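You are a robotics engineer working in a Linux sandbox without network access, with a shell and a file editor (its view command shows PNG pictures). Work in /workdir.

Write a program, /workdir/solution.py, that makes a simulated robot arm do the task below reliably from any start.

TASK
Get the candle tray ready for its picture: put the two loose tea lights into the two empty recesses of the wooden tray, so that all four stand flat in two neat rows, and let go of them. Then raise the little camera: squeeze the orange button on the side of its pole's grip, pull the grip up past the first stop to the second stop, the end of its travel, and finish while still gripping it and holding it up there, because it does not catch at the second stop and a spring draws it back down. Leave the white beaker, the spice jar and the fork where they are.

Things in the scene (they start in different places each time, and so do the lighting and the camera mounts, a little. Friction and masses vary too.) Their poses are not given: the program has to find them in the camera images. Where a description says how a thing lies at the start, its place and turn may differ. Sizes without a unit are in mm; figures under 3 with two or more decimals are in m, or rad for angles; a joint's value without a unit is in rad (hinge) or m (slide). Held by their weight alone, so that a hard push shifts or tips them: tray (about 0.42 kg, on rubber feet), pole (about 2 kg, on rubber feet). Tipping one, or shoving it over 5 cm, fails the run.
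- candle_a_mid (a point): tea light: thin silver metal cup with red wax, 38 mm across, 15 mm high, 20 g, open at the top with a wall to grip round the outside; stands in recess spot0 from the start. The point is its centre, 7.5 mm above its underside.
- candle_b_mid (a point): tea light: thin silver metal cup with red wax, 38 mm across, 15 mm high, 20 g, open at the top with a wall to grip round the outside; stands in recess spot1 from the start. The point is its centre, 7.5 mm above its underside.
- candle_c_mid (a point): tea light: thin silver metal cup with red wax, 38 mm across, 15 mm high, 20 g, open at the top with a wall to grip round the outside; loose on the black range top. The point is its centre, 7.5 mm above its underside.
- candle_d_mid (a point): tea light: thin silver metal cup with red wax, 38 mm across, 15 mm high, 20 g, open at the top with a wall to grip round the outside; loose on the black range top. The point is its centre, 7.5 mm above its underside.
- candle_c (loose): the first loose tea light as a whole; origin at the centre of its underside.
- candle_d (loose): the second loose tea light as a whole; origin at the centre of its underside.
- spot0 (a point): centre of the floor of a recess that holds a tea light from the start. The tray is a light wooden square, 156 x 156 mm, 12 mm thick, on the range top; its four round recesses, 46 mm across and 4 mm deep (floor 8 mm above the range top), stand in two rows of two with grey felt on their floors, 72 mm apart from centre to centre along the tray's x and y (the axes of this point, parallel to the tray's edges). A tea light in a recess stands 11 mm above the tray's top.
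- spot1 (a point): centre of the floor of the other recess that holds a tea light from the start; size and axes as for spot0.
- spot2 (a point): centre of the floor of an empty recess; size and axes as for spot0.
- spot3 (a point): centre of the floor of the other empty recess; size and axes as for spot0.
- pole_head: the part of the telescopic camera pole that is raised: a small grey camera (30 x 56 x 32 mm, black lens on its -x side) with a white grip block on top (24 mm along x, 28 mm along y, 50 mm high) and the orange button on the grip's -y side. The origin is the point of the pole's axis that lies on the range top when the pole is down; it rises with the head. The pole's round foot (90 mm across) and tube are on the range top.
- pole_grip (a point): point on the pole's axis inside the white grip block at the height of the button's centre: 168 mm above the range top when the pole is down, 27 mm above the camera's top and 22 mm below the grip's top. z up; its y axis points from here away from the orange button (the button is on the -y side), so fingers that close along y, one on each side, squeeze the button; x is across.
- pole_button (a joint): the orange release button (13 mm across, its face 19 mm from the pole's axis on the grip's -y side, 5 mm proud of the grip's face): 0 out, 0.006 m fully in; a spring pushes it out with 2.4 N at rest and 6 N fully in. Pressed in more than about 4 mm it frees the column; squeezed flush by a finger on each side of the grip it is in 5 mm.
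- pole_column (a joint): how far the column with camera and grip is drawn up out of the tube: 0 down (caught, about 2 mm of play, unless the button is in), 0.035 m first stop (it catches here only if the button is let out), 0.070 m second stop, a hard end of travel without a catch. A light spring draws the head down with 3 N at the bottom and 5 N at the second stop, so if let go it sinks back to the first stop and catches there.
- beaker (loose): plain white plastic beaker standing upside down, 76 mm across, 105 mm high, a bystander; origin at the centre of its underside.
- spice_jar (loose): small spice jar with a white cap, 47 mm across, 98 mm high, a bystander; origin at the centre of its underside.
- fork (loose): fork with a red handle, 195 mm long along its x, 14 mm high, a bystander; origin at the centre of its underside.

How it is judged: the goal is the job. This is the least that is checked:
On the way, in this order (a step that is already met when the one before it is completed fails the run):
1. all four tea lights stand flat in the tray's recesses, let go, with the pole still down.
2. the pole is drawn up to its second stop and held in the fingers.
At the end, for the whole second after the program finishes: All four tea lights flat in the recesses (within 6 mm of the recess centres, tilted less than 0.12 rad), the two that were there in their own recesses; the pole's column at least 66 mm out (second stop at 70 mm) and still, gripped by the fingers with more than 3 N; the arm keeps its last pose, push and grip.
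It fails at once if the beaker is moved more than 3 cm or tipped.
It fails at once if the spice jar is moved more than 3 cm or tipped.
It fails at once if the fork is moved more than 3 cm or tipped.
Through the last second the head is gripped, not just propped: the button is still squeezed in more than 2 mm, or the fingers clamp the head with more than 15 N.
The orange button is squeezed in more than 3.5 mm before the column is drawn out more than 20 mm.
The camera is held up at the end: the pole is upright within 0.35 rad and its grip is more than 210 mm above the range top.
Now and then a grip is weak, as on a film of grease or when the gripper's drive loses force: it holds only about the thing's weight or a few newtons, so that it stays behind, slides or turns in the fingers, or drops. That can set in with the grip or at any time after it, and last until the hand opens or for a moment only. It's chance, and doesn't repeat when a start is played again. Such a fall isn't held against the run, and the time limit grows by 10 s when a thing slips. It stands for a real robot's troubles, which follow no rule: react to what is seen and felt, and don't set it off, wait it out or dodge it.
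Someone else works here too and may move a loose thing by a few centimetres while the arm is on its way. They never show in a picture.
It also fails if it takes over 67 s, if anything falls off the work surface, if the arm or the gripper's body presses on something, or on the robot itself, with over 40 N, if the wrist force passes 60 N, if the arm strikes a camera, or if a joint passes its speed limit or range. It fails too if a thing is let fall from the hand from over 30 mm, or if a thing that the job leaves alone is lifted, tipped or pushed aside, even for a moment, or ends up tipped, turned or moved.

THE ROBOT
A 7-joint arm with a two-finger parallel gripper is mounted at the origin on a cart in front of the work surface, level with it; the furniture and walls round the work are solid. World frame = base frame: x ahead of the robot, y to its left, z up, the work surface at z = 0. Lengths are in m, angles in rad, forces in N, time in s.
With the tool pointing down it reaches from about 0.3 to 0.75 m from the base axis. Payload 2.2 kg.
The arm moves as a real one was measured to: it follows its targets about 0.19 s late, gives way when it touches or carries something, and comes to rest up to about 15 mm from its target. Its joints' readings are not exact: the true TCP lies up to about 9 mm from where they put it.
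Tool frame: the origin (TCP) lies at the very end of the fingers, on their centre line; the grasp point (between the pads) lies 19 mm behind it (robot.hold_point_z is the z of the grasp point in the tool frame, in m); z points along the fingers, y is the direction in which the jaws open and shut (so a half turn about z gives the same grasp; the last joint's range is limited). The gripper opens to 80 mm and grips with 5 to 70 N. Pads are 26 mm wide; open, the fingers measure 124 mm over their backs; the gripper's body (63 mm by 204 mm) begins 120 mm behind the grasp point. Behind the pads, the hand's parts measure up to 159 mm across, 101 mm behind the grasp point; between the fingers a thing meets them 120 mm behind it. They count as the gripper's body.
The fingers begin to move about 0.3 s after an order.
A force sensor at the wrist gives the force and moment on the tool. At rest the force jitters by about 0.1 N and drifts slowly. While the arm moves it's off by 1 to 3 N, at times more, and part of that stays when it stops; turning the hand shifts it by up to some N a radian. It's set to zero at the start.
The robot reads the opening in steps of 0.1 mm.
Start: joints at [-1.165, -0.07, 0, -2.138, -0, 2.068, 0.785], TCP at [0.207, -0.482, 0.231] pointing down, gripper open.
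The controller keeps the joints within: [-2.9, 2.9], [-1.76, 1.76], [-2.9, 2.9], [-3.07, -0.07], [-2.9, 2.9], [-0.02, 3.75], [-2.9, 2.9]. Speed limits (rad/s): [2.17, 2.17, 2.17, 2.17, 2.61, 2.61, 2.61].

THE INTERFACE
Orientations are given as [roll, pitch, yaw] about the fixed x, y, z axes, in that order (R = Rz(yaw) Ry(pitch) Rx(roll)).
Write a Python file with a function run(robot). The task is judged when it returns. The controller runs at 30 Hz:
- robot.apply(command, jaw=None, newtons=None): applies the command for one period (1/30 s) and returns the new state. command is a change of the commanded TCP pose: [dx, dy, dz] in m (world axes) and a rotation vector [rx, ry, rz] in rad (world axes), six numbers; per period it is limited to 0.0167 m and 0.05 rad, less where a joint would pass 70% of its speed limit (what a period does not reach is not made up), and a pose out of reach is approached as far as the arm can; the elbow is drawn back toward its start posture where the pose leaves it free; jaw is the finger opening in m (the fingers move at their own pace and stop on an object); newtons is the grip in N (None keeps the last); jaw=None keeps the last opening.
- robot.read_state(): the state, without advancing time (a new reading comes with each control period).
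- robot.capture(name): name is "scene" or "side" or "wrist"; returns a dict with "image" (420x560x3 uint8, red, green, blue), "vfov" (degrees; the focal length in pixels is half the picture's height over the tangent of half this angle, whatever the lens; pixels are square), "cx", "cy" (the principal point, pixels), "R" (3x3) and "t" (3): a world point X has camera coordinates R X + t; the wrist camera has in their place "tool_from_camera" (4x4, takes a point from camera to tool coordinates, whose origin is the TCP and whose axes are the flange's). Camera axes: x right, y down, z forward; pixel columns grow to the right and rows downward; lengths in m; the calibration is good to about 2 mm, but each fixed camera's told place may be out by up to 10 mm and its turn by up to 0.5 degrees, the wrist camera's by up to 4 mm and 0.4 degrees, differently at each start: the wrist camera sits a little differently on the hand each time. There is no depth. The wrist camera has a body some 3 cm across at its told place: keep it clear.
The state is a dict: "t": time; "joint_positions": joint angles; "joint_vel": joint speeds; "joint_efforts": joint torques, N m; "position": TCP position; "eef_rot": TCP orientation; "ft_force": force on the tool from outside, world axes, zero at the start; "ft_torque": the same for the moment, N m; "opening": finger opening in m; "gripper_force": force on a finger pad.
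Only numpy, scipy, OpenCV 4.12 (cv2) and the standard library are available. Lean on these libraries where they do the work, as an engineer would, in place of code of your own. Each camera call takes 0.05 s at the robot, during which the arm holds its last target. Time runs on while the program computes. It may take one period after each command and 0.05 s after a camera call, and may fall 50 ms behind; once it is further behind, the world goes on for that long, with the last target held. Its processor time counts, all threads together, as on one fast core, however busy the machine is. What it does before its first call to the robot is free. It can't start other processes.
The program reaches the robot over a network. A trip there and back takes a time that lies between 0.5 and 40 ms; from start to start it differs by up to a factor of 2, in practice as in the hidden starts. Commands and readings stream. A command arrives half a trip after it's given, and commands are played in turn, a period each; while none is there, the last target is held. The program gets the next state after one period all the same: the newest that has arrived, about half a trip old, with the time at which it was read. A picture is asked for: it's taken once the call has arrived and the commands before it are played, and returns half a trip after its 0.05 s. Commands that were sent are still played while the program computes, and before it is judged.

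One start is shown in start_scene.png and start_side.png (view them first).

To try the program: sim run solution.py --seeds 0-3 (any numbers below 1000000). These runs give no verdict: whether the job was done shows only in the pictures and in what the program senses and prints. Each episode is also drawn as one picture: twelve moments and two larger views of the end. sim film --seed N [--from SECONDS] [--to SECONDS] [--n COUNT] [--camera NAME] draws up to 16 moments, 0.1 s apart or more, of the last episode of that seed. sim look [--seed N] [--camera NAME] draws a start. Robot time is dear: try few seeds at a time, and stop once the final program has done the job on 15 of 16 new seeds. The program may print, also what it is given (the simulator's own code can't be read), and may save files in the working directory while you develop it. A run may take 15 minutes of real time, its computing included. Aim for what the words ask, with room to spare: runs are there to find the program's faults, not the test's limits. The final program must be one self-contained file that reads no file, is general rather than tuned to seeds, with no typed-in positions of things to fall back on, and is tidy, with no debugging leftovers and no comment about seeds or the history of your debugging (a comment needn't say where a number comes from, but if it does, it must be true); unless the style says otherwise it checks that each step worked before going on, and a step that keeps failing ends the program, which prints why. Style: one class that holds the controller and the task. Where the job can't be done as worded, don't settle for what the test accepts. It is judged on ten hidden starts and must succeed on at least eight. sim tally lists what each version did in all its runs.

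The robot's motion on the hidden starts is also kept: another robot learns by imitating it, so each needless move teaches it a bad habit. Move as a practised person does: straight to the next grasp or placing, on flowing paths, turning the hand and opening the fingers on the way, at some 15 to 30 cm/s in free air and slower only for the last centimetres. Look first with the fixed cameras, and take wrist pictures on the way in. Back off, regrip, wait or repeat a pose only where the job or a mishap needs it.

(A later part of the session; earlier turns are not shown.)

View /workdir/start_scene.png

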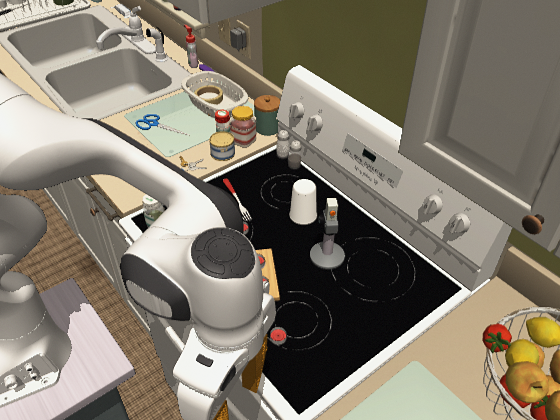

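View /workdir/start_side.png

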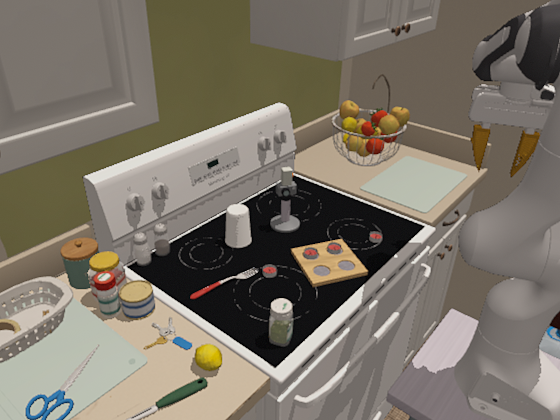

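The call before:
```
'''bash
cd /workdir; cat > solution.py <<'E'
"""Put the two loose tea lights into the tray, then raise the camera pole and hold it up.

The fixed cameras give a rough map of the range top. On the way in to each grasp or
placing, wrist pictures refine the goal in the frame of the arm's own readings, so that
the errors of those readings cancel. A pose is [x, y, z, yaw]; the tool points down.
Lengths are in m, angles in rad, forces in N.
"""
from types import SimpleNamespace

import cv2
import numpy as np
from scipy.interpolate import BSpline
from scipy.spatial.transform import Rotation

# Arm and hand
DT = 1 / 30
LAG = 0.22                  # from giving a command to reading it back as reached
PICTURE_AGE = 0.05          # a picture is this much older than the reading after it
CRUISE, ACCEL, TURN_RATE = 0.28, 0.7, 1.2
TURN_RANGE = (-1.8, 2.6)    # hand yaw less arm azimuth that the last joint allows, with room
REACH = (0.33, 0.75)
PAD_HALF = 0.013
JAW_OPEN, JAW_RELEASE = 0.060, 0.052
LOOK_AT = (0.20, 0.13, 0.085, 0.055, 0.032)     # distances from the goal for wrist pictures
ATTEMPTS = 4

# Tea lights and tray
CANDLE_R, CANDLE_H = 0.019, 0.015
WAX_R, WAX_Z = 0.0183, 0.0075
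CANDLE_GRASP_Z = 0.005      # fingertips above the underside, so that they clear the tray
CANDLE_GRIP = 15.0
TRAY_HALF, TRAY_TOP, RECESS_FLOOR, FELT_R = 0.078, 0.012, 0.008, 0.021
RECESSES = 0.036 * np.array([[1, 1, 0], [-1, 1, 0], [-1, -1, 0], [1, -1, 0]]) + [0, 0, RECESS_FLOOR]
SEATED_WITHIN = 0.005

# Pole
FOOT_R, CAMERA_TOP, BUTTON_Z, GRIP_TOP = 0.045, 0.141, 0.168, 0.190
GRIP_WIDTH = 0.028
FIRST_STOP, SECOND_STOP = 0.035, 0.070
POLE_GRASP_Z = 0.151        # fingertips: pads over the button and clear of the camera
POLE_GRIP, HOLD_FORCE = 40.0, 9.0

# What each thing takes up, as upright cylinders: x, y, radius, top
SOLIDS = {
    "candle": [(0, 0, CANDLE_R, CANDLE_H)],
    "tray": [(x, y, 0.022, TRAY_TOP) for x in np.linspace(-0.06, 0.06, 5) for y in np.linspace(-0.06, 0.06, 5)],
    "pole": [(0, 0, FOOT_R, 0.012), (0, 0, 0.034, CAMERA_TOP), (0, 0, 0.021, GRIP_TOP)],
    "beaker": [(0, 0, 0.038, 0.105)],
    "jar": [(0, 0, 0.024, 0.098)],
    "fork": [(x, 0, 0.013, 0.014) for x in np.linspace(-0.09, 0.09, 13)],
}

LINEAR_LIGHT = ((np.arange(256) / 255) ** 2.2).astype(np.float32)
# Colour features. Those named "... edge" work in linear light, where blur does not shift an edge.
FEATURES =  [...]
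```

View /workdir/pics/survey0.png

```text
data/start_00.pkl 0.33 [1.449  1.6597 0.9861] [0] 3 290.0 [0.81 1.7  1.8  1.92 1.93 1.95 1.98 2.77 1.81 1.85]
data/start_01.pkl 0.28 [ 2.0168 -2.1003  1.8933] [2, 3] 2 310.0 [0.57 1.99 2.   1.98 2.   1.9  1.92 2.86 1.73 1.6 ]
data/start_02.pkl 0.26 [ 2.9125 -1.8573 -0.6344] [] 4 150.0 [0.67 1.99 2.   1.37 1.44 1.85 1.86 2.79 1.13 0.69]
data/start_03.pkl 0.28 [-0.3386 -1.0948  1.8019] [] 4 300.0 [0.54 2.   2.   1.9  1.91 1.84 1.86 2.9  1.91 1.66]
data/start_04.pkl 0.3 [-3.1591 -2.08   -1.5276] [] 4 300.0 [0.7  1.82 1.84 1.93 1.96 1.91 1.97 2.83 1.87 1.56]
data/start_05.pkl 0.28 [-1.0961 -1.086  -2.8278] [3, 2] 2 310.0 [0.71 1.95 1.95 2.   2.   1.95 1.98 2.73 1.86 1.42]
data/start_06.pkl 0.29 [ 0.0194 -2.2165  3.1446] [] 4 300.0 [0.5  1.92 1.95 2.   2.   1.93 1.97 2.89 1.84 1.68]
data/start_07.pkl 0.28 [-0.0161 -0.107   0.8913] [] 4 310.0 [0.67 1.93 1.93 2.   2.   1.92 1.98 2.87 1.44 1.61]
data/start_08.pkl 0.28 [ 2.0302  1.5674 -1.926 ] [2, 3] 2 280.0 [0.82 1.87 1.87 1.99 2.   1.89 1.9  2.63 1.87 1.58]
data/start_09.pkl 0.25 [-0.5349 -2.8245  1.2612] [3, 0] 2 340.0 [0.7  1.66 1.71 1.96 2.   1.85 1.86 2.73 1.84 1.16]
data/start_10.pkl 0.25 [1.2922 0.1117 0.8693] [] 4 310.0 [0.69 2.   2.   1.96 1.96 1.8  1.8  2.76 1.88 1.39]
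data/start_11.pkl 0.25 [ 2.8431 -2.6168 -1.2353] [] 4 300.0 [0.61 1.95 1.95 1.99 2.   1.55 1.55 2.87 0.99 1.47]
```

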